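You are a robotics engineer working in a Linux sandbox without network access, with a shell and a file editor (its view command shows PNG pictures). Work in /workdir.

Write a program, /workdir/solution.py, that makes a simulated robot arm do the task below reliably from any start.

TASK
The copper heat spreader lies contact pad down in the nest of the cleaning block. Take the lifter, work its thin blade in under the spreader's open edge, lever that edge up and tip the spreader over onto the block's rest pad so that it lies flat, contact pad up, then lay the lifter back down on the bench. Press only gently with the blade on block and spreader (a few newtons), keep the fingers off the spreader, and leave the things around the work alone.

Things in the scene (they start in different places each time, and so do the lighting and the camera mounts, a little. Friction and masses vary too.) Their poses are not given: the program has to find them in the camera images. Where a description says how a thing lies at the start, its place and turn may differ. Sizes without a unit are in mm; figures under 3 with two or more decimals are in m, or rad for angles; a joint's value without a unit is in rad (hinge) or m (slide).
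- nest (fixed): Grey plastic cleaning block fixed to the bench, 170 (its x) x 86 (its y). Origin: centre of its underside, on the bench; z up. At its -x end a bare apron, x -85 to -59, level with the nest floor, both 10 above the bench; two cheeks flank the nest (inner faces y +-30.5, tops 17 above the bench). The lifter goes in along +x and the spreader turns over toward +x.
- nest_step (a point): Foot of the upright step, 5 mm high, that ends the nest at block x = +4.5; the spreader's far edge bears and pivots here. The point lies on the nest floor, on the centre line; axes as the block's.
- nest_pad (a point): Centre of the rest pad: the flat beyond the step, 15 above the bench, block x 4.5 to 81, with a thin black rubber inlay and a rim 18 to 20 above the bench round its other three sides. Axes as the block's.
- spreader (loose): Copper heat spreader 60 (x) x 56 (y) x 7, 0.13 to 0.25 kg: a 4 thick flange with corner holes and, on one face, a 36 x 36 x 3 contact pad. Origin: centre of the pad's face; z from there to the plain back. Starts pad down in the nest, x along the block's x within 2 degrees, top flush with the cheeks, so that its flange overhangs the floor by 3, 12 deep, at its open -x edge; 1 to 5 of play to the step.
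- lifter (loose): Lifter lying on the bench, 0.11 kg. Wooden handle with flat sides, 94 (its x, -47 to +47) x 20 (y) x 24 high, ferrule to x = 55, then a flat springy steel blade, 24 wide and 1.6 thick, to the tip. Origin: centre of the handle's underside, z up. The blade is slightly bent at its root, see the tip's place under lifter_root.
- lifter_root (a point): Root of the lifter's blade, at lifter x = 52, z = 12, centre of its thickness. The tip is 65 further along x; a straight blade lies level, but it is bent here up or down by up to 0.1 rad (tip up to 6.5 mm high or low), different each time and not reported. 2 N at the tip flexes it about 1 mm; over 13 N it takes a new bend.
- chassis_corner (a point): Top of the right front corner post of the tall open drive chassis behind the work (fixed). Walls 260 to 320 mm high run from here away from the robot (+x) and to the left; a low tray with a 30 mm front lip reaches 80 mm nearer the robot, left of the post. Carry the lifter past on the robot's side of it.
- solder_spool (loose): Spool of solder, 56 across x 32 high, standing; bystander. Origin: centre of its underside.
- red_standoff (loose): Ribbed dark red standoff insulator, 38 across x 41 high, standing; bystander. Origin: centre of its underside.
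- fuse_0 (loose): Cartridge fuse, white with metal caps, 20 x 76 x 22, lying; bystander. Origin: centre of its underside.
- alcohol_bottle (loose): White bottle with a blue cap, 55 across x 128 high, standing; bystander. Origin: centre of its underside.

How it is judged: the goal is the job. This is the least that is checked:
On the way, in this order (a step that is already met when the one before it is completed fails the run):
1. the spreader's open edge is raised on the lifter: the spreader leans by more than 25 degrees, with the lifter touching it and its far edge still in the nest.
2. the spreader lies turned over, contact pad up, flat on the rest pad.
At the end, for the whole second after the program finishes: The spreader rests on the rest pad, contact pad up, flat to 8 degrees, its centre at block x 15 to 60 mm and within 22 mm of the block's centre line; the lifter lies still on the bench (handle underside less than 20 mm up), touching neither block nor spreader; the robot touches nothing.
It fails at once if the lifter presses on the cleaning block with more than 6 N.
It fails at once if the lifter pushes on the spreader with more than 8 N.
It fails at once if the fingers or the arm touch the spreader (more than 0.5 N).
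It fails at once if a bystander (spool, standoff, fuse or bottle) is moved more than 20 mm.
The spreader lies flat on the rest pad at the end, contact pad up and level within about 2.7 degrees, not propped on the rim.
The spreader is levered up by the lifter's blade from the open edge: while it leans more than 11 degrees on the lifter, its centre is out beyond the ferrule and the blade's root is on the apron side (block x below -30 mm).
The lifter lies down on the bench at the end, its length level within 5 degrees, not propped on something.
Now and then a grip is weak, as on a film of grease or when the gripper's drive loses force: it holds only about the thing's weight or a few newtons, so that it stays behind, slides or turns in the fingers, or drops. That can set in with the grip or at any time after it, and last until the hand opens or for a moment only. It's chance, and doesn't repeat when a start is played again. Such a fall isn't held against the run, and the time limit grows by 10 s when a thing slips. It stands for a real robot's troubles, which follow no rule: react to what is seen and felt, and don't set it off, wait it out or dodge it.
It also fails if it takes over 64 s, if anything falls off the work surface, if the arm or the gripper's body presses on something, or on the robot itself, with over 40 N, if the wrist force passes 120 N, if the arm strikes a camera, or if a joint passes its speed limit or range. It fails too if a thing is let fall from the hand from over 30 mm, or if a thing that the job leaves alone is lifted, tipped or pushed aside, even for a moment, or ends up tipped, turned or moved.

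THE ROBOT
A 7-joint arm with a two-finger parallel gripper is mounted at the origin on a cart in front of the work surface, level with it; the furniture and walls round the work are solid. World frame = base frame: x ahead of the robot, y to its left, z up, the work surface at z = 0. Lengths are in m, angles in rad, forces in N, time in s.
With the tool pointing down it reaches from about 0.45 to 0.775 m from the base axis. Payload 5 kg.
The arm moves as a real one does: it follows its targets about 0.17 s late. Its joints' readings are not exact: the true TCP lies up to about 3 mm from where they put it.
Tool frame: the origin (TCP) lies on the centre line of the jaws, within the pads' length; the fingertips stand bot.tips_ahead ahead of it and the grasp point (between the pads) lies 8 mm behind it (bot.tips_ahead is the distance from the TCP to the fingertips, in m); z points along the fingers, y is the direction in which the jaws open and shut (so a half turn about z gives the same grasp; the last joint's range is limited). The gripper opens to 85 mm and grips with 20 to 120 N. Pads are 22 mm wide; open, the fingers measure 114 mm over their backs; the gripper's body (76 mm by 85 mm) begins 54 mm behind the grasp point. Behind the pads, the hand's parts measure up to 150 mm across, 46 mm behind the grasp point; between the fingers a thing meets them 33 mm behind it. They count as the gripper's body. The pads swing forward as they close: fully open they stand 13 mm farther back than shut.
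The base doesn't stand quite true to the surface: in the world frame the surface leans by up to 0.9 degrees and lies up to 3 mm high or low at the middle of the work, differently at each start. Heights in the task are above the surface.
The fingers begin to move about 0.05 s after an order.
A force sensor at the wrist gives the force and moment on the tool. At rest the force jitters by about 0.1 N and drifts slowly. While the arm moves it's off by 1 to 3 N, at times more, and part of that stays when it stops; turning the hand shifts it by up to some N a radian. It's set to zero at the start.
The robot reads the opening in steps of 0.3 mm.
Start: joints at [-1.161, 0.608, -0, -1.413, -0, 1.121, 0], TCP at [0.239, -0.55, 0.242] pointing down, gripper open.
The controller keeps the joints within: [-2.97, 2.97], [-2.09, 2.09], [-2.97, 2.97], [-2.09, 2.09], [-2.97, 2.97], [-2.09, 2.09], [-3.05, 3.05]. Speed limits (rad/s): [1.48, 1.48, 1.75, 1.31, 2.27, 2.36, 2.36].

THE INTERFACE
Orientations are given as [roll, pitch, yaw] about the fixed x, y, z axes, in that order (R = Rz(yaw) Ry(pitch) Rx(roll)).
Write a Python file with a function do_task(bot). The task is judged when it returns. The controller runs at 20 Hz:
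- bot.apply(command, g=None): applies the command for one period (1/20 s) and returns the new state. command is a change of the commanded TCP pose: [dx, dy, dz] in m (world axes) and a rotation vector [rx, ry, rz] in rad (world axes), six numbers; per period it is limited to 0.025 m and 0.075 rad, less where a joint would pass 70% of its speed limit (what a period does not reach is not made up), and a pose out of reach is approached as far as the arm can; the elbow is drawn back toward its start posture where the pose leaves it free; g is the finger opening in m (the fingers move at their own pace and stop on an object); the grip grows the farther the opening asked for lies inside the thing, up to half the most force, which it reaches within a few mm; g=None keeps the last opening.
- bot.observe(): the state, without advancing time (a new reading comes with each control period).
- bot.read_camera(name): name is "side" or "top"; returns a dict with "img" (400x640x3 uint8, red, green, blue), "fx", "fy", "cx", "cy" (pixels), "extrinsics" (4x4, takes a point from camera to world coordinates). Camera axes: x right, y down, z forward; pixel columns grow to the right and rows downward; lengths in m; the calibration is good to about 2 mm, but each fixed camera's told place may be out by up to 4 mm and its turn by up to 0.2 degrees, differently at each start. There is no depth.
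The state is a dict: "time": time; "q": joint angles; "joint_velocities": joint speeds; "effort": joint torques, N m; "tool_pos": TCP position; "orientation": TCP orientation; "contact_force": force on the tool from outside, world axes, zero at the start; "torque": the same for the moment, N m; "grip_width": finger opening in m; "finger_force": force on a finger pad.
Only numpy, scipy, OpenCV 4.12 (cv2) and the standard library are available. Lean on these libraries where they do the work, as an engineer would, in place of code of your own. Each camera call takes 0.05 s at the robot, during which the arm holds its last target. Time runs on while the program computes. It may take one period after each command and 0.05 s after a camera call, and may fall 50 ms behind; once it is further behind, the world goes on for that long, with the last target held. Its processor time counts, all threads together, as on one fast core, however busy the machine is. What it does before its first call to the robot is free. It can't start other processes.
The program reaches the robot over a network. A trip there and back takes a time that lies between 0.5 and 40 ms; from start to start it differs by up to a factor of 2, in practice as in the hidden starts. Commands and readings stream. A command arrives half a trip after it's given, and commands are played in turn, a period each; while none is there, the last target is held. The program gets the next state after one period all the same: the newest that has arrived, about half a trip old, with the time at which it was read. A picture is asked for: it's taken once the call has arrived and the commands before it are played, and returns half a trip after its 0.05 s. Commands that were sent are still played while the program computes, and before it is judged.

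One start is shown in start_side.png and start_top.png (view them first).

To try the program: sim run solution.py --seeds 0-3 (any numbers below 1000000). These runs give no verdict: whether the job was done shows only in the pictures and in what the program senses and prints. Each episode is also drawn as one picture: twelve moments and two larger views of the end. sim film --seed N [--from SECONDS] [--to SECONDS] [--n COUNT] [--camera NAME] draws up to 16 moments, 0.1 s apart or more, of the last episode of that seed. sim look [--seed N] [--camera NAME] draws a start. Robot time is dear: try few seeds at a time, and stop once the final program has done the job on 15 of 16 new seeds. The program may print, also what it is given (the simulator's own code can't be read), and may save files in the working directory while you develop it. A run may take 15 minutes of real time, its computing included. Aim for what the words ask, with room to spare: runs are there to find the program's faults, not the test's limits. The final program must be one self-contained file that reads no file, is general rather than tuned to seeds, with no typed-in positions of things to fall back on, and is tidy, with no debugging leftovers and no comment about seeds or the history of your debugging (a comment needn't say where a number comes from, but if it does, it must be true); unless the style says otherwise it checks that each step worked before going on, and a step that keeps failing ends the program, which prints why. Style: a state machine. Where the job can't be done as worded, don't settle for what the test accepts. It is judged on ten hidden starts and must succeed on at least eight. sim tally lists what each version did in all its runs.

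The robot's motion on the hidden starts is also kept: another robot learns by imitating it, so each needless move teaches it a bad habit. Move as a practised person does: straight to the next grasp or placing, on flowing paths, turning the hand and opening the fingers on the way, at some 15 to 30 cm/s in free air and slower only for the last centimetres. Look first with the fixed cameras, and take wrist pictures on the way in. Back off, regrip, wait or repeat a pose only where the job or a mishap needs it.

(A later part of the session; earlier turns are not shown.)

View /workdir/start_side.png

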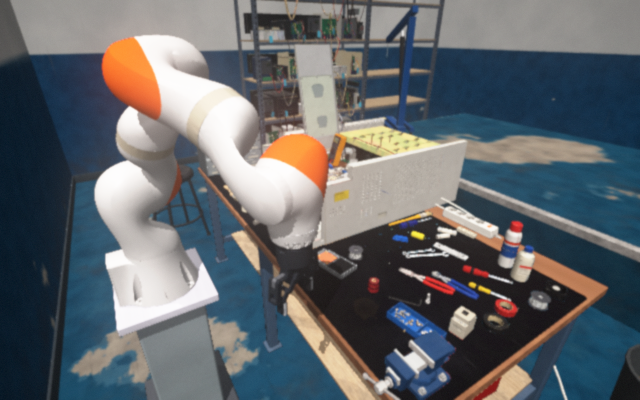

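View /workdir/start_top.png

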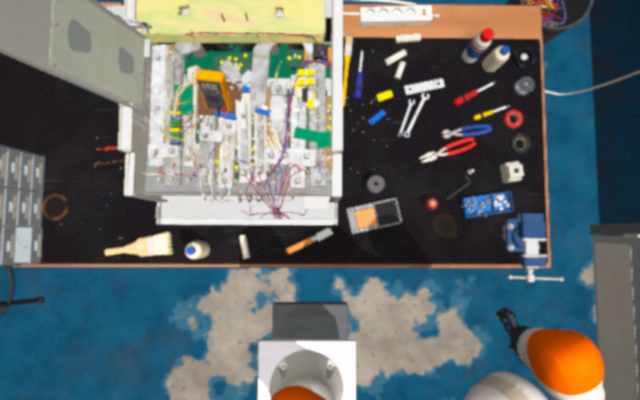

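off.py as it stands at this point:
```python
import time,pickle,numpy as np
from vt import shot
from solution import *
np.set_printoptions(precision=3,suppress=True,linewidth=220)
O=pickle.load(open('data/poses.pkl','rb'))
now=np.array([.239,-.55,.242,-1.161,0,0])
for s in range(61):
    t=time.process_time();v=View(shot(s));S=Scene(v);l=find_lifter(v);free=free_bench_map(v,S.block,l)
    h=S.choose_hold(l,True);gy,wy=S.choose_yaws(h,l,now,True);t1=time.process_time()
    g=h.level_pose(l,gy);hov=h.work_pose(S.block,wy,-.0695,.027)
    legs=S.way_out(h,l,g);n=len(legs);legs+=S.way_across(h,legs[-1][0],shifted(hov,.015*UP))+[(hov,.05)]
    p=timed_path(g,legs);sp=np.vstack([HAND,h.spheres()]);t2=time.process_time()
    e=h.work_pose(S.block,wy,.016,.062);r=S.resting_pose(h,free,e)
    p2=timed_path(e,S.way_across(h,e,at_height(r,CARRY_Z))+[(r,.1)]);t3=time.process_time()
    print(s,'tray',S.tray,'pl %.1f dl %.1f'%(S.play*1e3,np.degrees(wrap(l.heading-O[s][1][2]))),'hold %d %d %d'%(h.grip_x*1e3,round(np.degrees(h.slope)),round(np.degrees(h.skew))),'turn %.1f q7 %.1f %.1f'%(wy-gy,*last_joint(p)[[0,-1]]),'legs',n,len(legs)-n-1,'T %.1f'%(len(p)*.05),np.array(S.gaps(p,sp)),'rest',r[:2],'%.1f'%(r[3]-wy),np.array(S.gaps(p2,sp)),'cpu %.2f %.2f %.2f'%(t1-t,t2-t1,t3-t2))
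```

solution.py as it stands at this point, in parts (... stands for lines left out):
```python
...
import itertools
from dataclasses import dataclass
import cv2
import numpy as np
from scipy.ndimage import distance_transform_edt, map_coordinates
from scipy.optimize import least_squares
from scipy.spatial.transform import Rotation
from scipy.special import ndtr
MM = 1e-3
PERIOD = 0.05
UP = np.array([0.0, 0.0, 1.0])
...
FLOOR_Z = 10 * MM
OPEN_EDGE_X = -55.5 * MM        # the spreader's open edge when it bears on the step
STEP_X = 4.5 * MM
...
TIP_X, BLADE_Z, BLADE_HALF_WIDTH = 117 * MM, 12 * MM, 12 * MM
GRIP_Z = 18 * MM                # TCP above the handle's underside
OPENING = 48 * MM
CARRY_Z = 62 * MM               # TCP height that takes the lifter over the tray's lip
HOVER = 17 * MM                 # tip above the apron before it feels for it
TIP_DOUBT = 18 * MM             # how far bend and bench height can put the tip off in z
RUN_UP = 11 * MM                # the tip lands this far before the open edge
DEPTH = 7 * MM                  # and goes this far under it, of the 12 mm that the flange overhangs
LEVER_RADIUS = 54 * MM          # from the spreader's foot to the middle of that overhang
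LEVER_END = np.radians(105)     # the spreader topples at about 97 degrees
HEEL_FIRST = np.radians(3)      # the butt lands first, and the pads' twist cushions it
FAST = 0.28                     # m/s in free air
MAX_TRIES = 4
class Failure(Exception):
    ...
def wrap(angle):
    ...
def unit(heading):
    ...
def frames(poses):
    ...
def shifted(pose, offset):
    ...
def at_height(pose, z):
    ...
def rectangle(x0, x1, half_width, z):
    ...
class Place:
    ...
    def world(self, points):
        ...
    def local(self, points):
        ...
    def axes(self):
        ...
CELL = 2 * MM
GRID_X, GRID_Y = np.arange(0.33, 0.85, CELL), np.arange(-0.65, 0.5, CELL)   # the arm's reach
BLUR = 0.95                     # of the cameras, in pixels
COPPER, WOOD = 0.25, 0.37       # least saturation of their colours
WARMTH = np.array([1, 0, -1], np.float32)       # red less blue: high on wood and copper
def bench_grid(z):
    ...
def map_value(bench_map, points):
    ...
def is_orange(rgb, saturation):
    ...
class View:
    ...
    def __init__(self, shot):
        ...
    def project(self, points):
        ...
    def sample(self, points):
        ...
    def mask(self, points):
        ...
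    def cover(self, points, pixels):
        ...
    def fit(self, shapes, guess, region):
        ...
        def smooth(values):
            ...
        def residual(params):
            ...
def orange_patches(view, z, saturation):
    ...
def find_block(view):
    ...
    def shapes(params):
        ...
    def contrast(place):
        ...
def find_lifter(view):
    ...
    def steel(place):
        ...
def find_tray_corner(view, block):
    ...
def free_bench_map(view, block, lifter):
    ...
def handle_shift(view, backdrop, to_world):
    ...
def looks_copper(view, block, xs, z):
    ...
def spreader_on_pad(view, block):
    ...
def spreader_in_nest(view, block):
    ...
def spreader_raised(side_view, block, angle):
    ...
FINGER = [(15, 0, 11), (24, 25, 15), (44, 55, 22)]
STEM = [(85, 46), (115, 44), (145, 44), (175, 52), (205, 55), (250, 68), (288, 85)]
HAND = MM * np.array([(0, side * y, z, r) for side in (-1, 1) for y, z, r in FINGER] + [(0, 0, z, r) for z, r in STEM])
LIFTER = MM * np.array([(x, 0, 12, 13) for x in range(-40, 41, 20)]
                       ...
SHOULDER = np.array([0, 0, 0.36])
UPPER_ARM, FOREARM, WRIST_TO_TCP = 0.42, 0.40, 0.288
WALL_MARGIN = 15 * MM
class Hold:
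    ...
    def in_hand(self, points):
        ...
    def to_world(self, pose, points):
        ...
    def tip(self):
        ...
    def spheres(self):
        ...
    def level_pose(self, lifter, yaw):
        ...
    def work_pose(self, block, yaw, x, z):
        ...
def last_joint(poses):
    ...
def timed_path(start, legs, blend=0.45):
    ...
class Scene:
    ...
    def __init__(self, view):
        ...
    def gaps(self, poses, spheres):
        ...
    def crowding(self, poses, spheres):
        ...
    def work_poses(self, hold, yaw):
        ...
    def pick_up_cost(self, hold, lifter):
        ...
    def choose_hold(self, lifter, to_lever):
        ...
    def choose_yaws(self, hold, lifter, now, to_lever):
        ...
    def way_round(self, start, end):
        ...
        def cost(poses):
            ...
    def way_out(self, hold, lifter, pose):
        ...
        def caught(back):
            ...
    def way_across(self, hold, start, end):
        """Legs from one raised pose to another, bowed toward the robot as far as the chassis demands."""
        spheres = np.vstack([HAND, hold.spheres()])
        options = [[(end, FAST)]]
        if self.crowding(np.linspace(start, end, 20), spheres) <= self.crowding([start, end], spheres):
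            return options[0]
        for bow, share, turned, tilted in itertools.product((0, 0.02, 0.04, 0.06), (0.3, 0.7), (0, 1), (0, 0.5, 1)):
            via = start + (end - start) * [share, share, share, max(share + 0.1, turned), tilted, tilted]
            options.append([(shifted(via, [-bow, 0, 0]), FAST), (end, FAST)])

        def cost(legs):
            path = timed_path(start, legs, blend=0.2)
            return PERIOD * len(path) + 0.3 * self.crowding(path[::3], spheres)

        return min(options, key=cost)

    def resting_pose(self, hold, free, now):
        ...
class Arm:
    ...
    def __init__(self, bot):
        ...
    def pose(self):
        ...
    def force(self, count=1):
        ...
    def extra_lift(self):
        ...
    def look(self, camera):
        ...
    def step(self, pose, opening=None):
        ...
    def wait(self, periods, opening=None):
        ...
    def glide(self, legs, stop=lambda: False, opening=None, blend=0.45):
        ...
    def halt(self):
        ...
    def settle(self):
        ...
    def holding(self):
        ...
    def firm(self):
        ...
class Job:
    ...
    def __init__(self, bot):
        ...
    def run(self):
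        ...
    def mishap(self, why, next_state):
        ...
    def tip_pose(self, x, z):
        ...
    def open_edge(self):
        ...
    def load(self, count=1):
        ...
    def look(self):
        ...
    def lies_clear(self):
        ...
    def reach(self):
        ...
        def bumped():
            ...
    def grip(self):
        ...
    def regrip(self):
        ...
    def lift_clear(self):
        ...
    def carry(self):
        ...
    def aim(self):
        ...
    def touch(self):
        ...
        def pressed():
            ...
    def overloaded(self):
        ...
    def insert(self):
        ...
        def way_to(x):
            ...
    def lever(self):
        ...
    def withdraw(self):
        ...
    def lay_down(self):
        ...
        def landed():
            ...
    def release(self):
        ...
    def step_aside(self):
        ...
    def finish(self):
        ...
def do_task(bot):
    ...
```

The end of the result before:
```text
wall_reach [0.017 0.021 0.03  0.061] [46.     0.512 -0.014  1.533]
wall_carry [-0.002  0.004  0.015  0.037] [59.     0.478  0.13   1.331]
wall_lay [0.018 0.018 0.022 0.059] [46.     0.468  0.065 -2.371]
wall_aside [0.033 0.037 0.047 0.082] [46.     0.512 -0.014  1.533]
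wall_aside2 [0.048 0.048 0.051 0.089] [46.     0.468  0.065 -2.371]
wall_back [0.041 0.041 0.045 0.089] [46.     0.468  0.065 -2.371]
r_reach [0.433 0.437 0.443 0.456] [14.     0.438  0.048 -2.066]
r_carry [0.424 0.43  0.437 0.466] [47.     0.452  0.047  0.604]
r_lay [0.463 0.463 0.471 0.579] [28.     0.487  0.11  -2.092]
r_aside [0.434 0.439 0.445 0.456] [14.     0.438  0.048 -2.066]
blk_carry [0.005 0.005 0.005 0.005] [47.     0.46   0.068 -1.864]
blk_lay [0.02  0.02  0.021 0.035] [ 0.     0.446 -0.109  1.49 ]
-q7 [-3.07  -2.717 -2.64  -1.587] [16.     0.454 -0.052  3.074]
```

```bash
cd /workdir; cat >> rnd.py <<'E'
for k in np.argsort(R[:,5])[:14]:
    S,free=SC[int(R[k,0])];l=Place(*R[k,1:4]);h=S.choose_hold(l,True);gy,wy=S.choose_yaws(h,l,now,True);g=h.level_pose(l,gy);sp=np.vstack([HAND,h.spheres()])
    hov=h.work_pose(S.block,wy,-.0695,.027);legs=S.way_out(h,l,g);n=len(legs);legs+=S.way_across(h,legs[-1][0],shifted(hov,.015*UP))+[(hov,.05)];p=timed_path(g,legs)
    G=[S.gaps(q,sp)[0] for q in p];i=int(np.argmin(G));j=np.argmin([S.gaps(p[i],q[None])[0] for q in sp])
    print(R[k,[0,1,2,3,5]],h.grip_x,np.degrees([h.slope,h.skew]),'legs',len(legs)-n-1,'at',i,len(p),'sph',sp[j],'end %.3f'%G[-1],'turn %.1f'%(wy-gy))
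E
OMP_NUM_THREADS=1 python3 rnd.py | tail -14
```

```text
[59.     0.478  0.13   1.331 -0.002] 0.015 [30. 20.] legs 2 at 52 66 sph [0.    0.044 0.055 0.022] end 0.017 turn -2.5
[59.     0.463  0.209  2.109 -0.   ] 0.015 [30. 20.] legs 2 at 62 75 sph [0.    0.044 0.055 0.022] end 0.017 turn -3.2
[59.     0.479  0.138 -1.057  0.001] 0.015 [30. 20.] legs 2 at 38 51 sph [0.    0.044 0.055 0.022] end 0.017 turn -0.1
[59.     0.48   0.17   1.202  0.001] 0.015 [30. 20.] legs 2 at 60 73 sph [0.    0.044 0.055 0.022] end 0.017 turn -2.3
[47.     0.502  0.074  1.441  0.002] -0.015 [34. 50.] legs 2 at 30 70 sph [ 0.132 -0.012 -0.006  0.002] end 0.006 turn -2.2
[7.    0.508 0.155 1.563 0.002] 0.015 [26. 20.] legs 2 at 33 68 sph [ 0.102 -0.012 -0.006  0.002] end 0.030 turn -2.8
[7.    0.442 0.2   1.049 0.003] 0.015 [26. 20.] legs 2 at 43 58 sph [0.    0.044 0.055 0.022] end 0.030 turn -2.3
[59.     0.472  0.156 -0.782  0.003] 0.015 [30. 20.] legs 2 at 43 57 sph [0.    0.044 0.055 0.022] end 0.017 turn -0.3
[59.     0.499  0.081  1.678  0.004] 0.015 [30. 20.] legs 2 at 58 71 sph [0.    0.044 0.055 0.022] end 0.017 turn -2.8
[59.     0.466  0.104 -2.998  0.004] 0.015 [30. 20.] legs 2 at 55 69 sph [ 0.    -0.044  0.055  0.022] end 0.017 turn 1.9
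[47.     0.462  0.18   1.58   0.005] -0.015 [34. 50.] legs 2 at 57 74 sph [ 0.132  0.012 -0.006  0.002] end 0.006 turn -2.3
[59.     0.463  0.11   0.169  0.005] 0.015 [30. 20.] legs 2 at 46 59 sph [0.    0.044 0.055 0.022] end 0.017 turn -1.3
[59.     0.489  0.084 -1.055  0.006] 0.015 [30. 20.] legs 2 at 45 58 sph [0.    0.044 0.055 0.022] end 0.017 turn -0.1
[47.     0.457  0.198  0.909  0.006] -0.015 [34. 50.] legs 2 at 53 60 sph [0.    0.044 0.055 0.022] end 0.006 turn -1.7
```

```bash
cd /workdir; python3 - <<'E'
t=open('solution.py').read()
a="""        for bow, share, turned, tilted in itertools.product((0, 0.02, 0.04, 0.06), (0.3, 0.7), (0, 1), (0, 0.5, 1)):
"""
assert a in t
t=t.replace(a,"""        bows, shares = (0, 0.025, 0.05, 0.075, 0.1), (0.3, 0.55, 0.8)
        for bow, share, turned, tilted in itertools.product(bows, shares, (0, 1), (0.2, 1)):
""").replace("""            path = timed_path(start, legs, blend=0.2)
            return PERIOD * len(path) + 0.3 * self.crowding(path[::3], spheres)
""","""            path = timed_path(start, legs)
            return PERIOD * len(path) + 0.3 * self.crowding(path[::2], spheres)
""")
open('solution.py','w').write(t)
E
OMP_NUM_THREADS=1 python3 rnd.py; OMP_NUM_THREADS=1 python3 off.py | awk '{print $(NF-1)}' | sort | tail -2
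```

```text
wall_reach [0.017 0.021 0.03  0.061] [46.     0.512 -0.014  1.533]
wall_carry [0.006 0.006 0.015 0.037] [47.     0.49   0.059  2.048]
wall_lay [0.018 0.018 0.022 0.059] [46.     0.468  0.065 -2.371]
wall_aside [0.033 0.037 0.047 0.082] [46.     0.512 -0.014  1.533]
wall_aside2 [0.048 0.048 0.051 0.089] [46.     0.468  0.065 -2.371]
wall_back [0.041 0.041 0.045 0.089] [46.     0.468  0.065 -2.371]
r_reach [0.433 0.437 0.443 0.456] [14.     0.438  0.048 -2.066]
r_carry [0.422 0.429 0.436 0.464] [12.     0.466  0.028  1.278]
r_lay [0.463 0.463 0.471 0.579] [28.     0.487  0.11  -2.092]
r_aside [0.434 0.439 0.445 0.456] [14.     0.438  0.048 -2.066]
blk_carry [0.005 0.005 0.005 0.005] [47.     0.46   0.068 -1.864]
blk_lay [0.02  0.02  0.021 0.035] [ 0.     0.446 -0.109  1.49 ]
-q7 [-3.07  -2.717 -2.64  -1.587] [16.     0.454 -0.052  3.074]
[47.     0.459 -0.071  1.188  0.006] -0.015 [34. 50.] legs 2 at 59 66 sph [0.    0.044 0.055 0.022] end 0.006 turn -1.9
[47.     0.462  0.18   1.58   0.006] -0.015 [34. 50.] legs 2 at 60 67 sph [0.    0.044 0.055 0.022] end 0.006 turn -2.3
[47.     0.438 -0.079 -1.132  0.006] -0.015 [34. 50.] legs 1 at 36 43 sph [0.    0.044 0.055 0.022] end 0.006 turn 0.4
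[47.     0.502  0.074  1.441  0.006] -0.015 [34. 50.] legs 2 at 59 66 sph [0.    0.044 0.055 0.022] end 0.006 turn -2.2
[47.     0.44  -0.116 -1.54   0.006] -0.015 [34. 50.] legs 1 at 40 47 sph [0.    0.044 0.055 0.022] end 0.006 turn 0.8
[47.     0.464  0.003 -2.77   0.006] -0.015 [34. 50.] legs 1 at 61 68 sph [0.    0.044 0.055 0.022] end 0.006 turn 2.0
[47.     0.457  0.198  0.909  0.006] -0.015 [34. 50.] legs 2 at 53 60 sph [0.    0.044 0.055 0.022] end 0.006 turn -1.7
[47.     0.452  0.047  0.604  0.006] -0.015 [34. 50.] legs 2 at 52 59 sph [0.    0.044 0.055 0.022] end 0.006 turn -1.4
[47.     0.46   0.068 -1.864  0.006] -0.015 [34. 50.] legs 1 at 51 58 sph [0.    0.044 0.055 0.022] end 0.006 turn 1.1
[47.     0.46   0.064 -2.493  0.006] -0.015 [34. 50.] legs 1 at 59 66 sph [0.    0.044 0.055 0.022] end 0.006 turn 1.7
[47.     0.482  0.016  1.868  0.006] -0.015 [34. 50.] legs 2 at 66 73 sph [0.    0.044 0.055 0.022] end 0.006 turn -2.6
[47.     0.462 -0.075 -0.687  0.006] -0.015 [34. 50.] legs 1 at 31 38 sph [0.    0.044 0.055 0.022] end 0.006 turn -0.1
[47.     0.49   0.059  2.048  0.006] -0.015 [34. 50.] legs 2 at 68 75 sph [0.    0.044 0.055 0.022] end 0.006 turn -2.8
[47.     0.462  0.021  0.889  0.006] -0.015 [34. 50.] legs 2 at 56 63 sph [0.    0.044 0.055 0.022] end 0.006 turn -1.6
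0.05
0.05
```

```bash
cd /workdir; sim run solution.py --seeds 109 | grep -v drawn; sim run solution.py --seeds 200-207 > f1.log; sim run solution.py --seeds 208-215 > f2.log; cat f1.log f2.log | grep -v -e drawn -e printed; python3 - <<'E'
import re,cv2,numpy as np
f=re.findall(r'seed (\d+) drawn, picture: (\S+)',open('f1.log').read()+open('f2.log').read())
o=[]
for s,p in f:
    im=cv2.imread(p);b=cv2.resize(im[895:1035,805:1019],(470,308),interpolation=cv2.INTER_CUBIC)
    cv2.putText(b,s,(3,18),0,.7,(0,255,0),2);o.append(b)
cv2.imwrite('z.png',np.vstack([np.hstack(o[i:i+4]) for i in range(0,16,4)]))
E
```

View /workdir/z.png

```text
seed 109: ran (17.31 s, 0.07 s of it while the program computed)
  peaks (forces smoothed over 0.04 s; joint_speed as a share of its limit): {'wrist_N': 11.82, 'joint_speed': 0.64}
  printed:
    15.9 s: the spreader lies on the rest pad and the lifter on the bench
1 run
seed 200: ran (18.96 s, 0.11 s of it while the program computed)
  peaks (forces smoothed over 0.04 s; joint_speed as a share of its limit): {'wrist_N': 15.05, 'joint_speed': 0.56}
    17.6 s: the spreader lies on the rest pad and the lifter on the bench
seed 201: ran (17.95 s, 0.18 s of it while the program computed)
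  peaks (forces smoothed over 0.04 s; joint_speed as a share of its limit): {'wrist_N': 12.92, 'joint_speed': 0.54}
    16.6 s: the spreader lies on the rest pad and the lifter on the bench
seed 202: ran (19.65 s, 0.65 s of it while the program computed)
  peaks (forces smoothed over 0.04 s; joint_speed as a share of its limit): {'wrist_N': 14.14, 'joint_speed': 0.57}
    18.3 s: the spreader lies on the rest pad and the lifter on the bench
seed 203: ran (20.2 s, 0.34 s of it while the program computed)
  peaks (forces smoothed over 0.04 s; joint_speed as a share of its limit): {'wrist_N': 14.88, 'joint_speed': 0.47}
    18.8 s: the spreader lies on the rest pad and the lifter on the bench
seed 204: ran (20.59 s, 0.05 s of it while the program computed)
  peaks (forces smoothed over 0.04 s; joint_speed as a share of its limit): {'wrist_N': 11.34, 'joint_speed': 0.68}
    19.2 s: the spreader lies on the rest pad and the lifter on the bench
seed 205: ran (19.04 s, 0.92 s of it while the program computed)
  peaks (forces smoothed over 0.04 s; joint_speed as a share of its limit): {'wrist_N': 13.12, 'joint_speed': 0.54}
    17.7 s: the spreader lies on the rest pad and the lifter on the bench
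seed 206: ran (19.22 s, 0.36 s of it while the program computed)
  peaks (forces smoothed over 0.04 s; joint_speed as a share of its limit): {'wrist_N': 13.73, 'joint_speed': 0.69}
    17.9 s: the spreader lies on the rest pad and the lifter on the bench
seed 207: ran (20.13 s, 0.53 s of it while the program computed)
  peaks (forces smoothed over 0.04 s; joint_speed as a share of its limit): {'wrist_N': 15.87, 'joint_speed': 0.69}
    18.8 s: the spreader lies on the rest pad and the lifter on the bench
8 run
seed 208: ran (19.76 s, 1.4 s of it while the program computed)
  peaks (forces smoothed over 0.04 s; joint_speed as a share of its limit): {'wrist_N': 13.11, 'joint_speed': 0.6}
    18.4 s: the spreader lies on the rest pad and the lifter on the bench
seed 209: ran (34.33 s, 1.55 s of it while the program computed)
  peaks (forces smoothed over 0.04 s; joint_speed as a share of its limit): {'wrist_N': 16.07, 'joint_speed': 0.65}
    6.1 s: the grip gave way while carrying
    6.4 s: the lifter slid out of the fingers
    13.4 s: the grip gave way while carrying
    33.0 s: the spreader lies on the rest pad and the lifter on the bench
seed 210: ran (23.14 s, 0.39 s of it while the program computed)
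  peaks (forces smoothed over 0.04 s; joint_speed as a share of its limit): {'wrist_N': 16.31, 'joint_speed': 0.6}
    5.0 s: the grip gave way while carrying
    6.5 s: the grip gave way while carrying
    7.8 s: the grip gave way while carrying
    21.8 s: the spreader lies on the rest pad and the lifter on the bench
seed 211: ran (20.88 s, 0.92 s of it while the program computed)
  peaks (forces smoothed over 0.04 s; joint_speed as a share of its limit): {'wrist_N': 17.47, 'joint_speed': 0.42}
    4.9 s: the grip gave way while carrying
    19.5 s: the spreader lies on the rest pad and the lifter on the bench
seed 212: ran (18.54 s, 0.68 s of it while the program computed)
  peaks (forces smoothed over 0.04 s; joint_speed as a share of its limit): {'wrist_N': 17.8, 'joint_speed': 0.6}
    17.2 s: the spreader lies on the rest pad and the lifter on the bench
seed 213: ran (17.77 s, 0.17 s of it while the program computed)
  peaks (forces smoothed over 0.04 s; joint_speed as a share of its limit): {'wrist_N': 12.49, 'joint_speed': 0.5}
    16.4 s: the spreader lies on the rest pad and the lifter on the bench
seed 214: ran (19.8 s, 0.75 s of it while the program computed)
  peaks (forces smoothed over 0.04 s; joint_speed as a share of its limit): {'wrist_N': 19.17, 'joint_speed': 0.42}
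    18.4 s: the spreader lies on the rest pad and the lifter on the bench
seed 215: ran (19.26 s, 0.2 s of it while the program computed)
  peaks (forces smoothed over 0.04 s; joint_speed as a share of its limit): {'wrist_N': 18.27, 'joint_speed': 0.47}
    17.9 s: the spreader lies on the rest pad and the lifter on the bench
8 run
```

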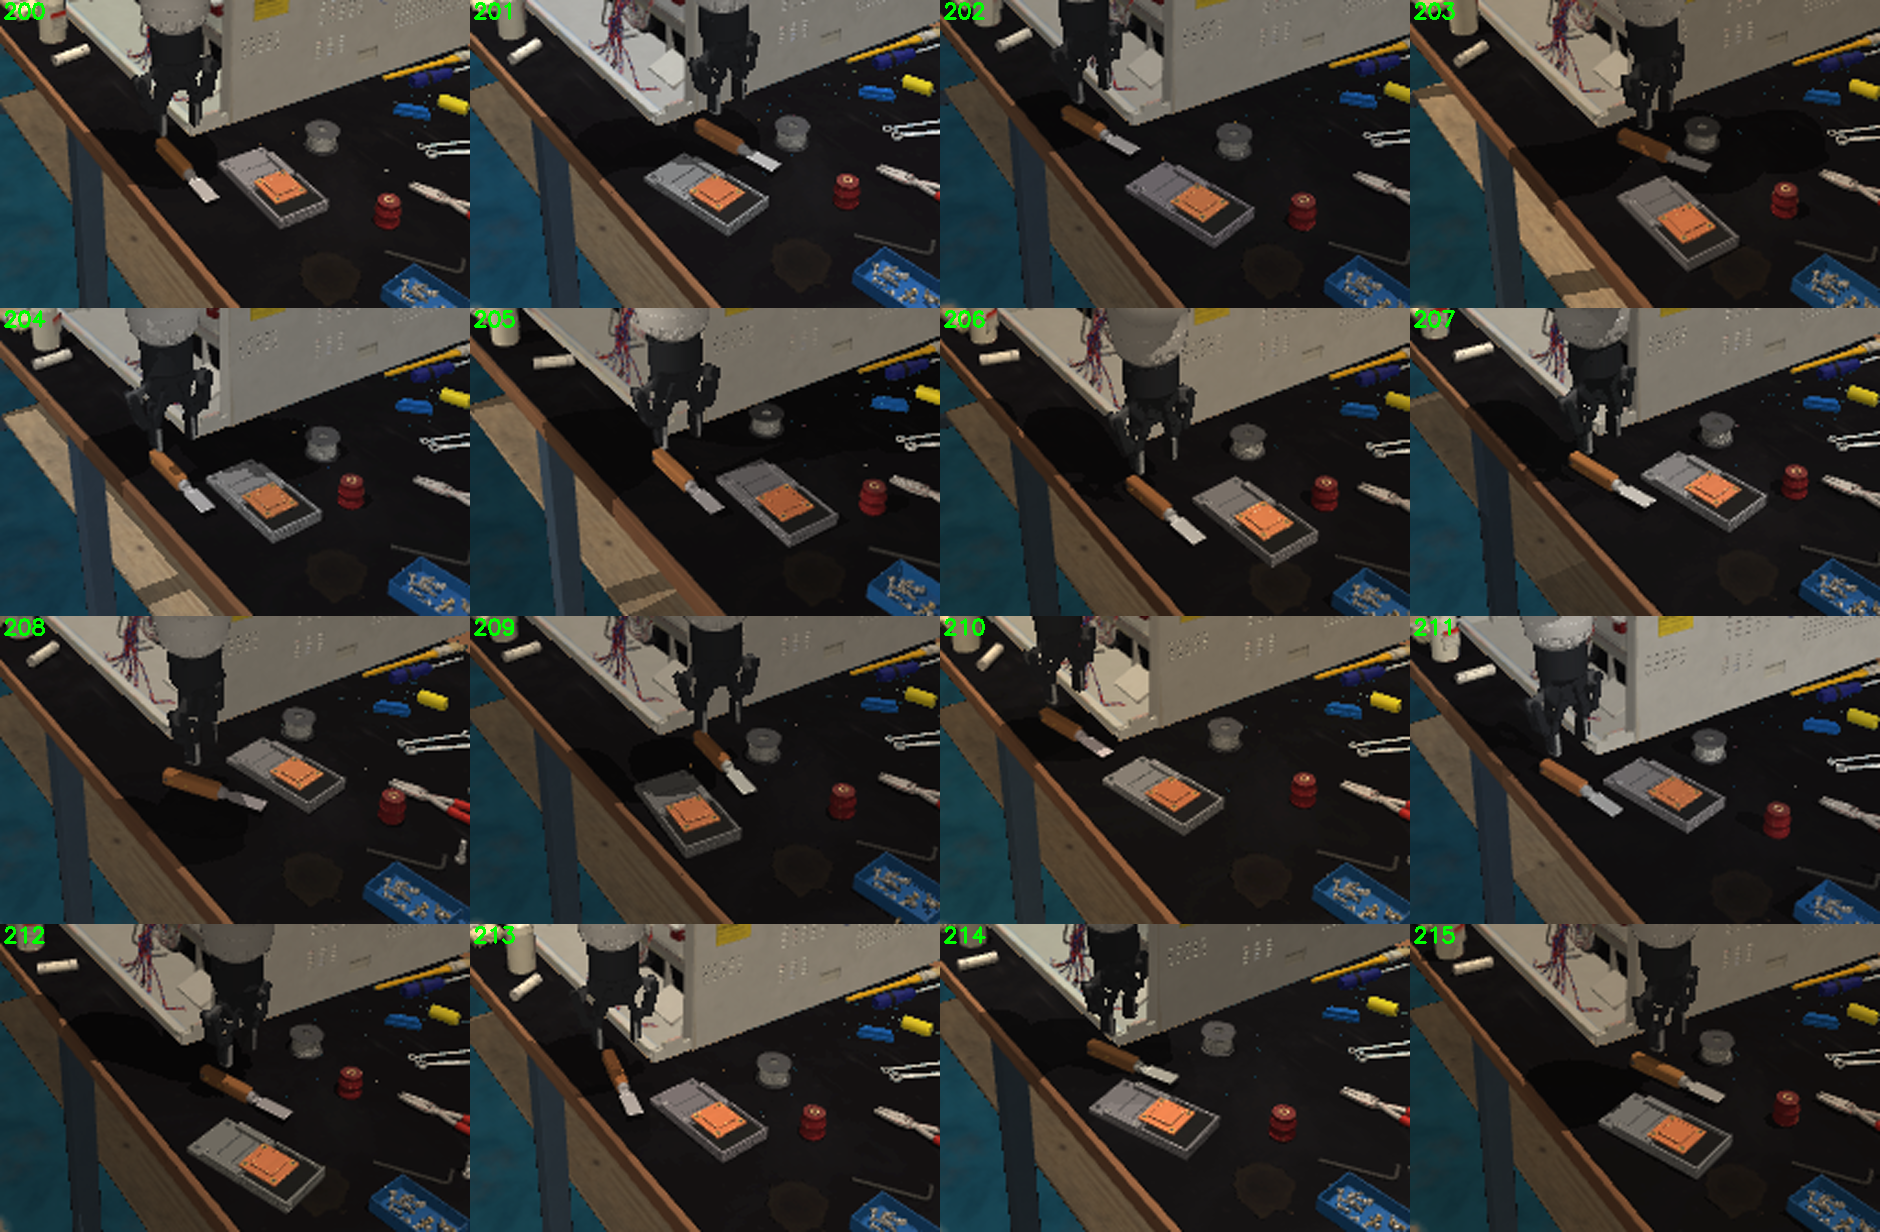

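```bash
cd /workdir; cp $(grep 'seed 209 drawn' f2.log | awk '{print $NF}') z.png; python3 - <<'E'
import pickle,numpy as np
for s in '5 8 9 11 47 55 58 A B C D E F G H I J'.split():
    log,_=pickle.load(open(f'logs/s{s}.pkl','rb'));n=np.array([np.linalg.norm(c[:2]) for c,g,r in log]);F=np.array([r['contact_force'] for c,g,r in log])
    k=[i for i in range(len(n)-3) if np.allclose(n[i:i+3],.0007,atol=3e-6) and abs(log[i+1][0][2])<1e-9][0]
    print(s,round(np.linalg.norm(F[k-15:k+75]-np.median(F[k-28:k-16],0),axis=1).max(),1),end=' | ')
E
echo; grep -n -i -e DBG -e seed -e 'open(' solution.py; awk 'length>120' solution.py | wc -l; wc -l solution.py; sim tally | tail -5
```

View /workdir/z.png

```text
5 2.5 | 8 2.9 | 9 2.2 | 11 2.3 | 47 2.6 | 55 2.2 | 58 2.1 | A 3.2 | B 2.7 | C 2.5 | D 2.9 | E 1.8 | F 2.5 | G 2.5 | H 2.5 | I 2.7 | J 2.1 | 
0
890 solution.py
version 17, _eE.py: 1 runs, on seeds 7; peak wrist force 14 N, highest fall 59 mm, largest shift of a thing to be left alone 0 mm
version 18, _eI.py: 1 runs, on seeds 18; peak wrist force 38 N, highest fall 29 mm, largest shift of a thing to be left alone 0 mm
version 19, _eJ.py: 1 runs, on seeds 19; peak wrist force 14 N, highest fall 48 mm, largest shift of a thing to be left alone 0 mm
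version 20, solution.py: 16 runs, on seeds 100-115; peak wrist force 47 N, highest fall 7 mm, largest shift of a thing to be left alone 0 mm
version 21, solution.py as it stands: 17 runs, on seeds 109,200-215; peak wrist force 19 N, highest fall 24 mm, largest shift of a thing to be left alone 0 mm
```

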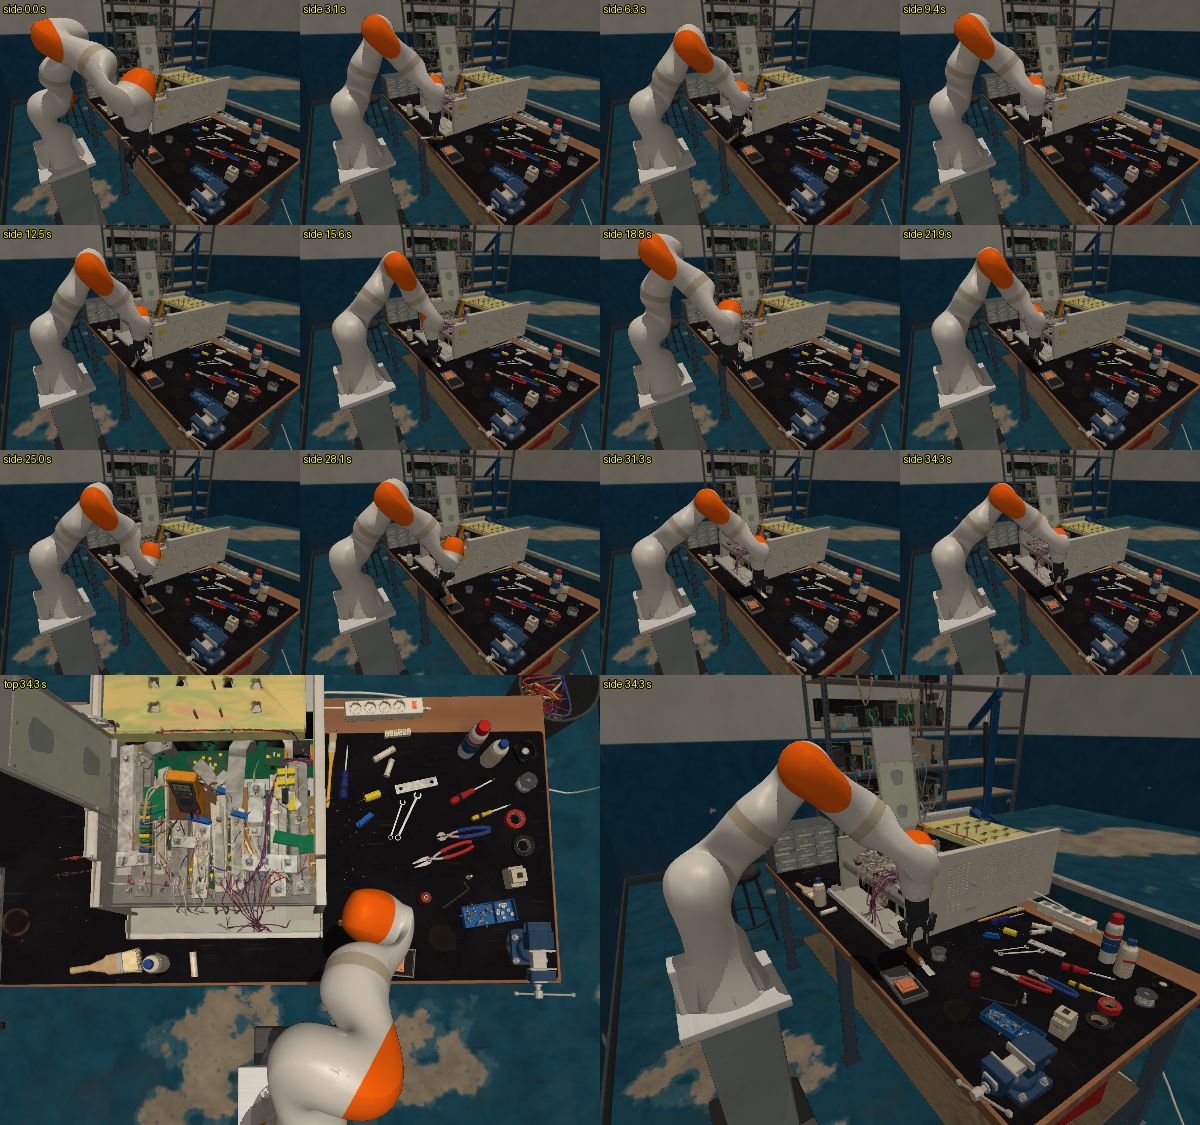

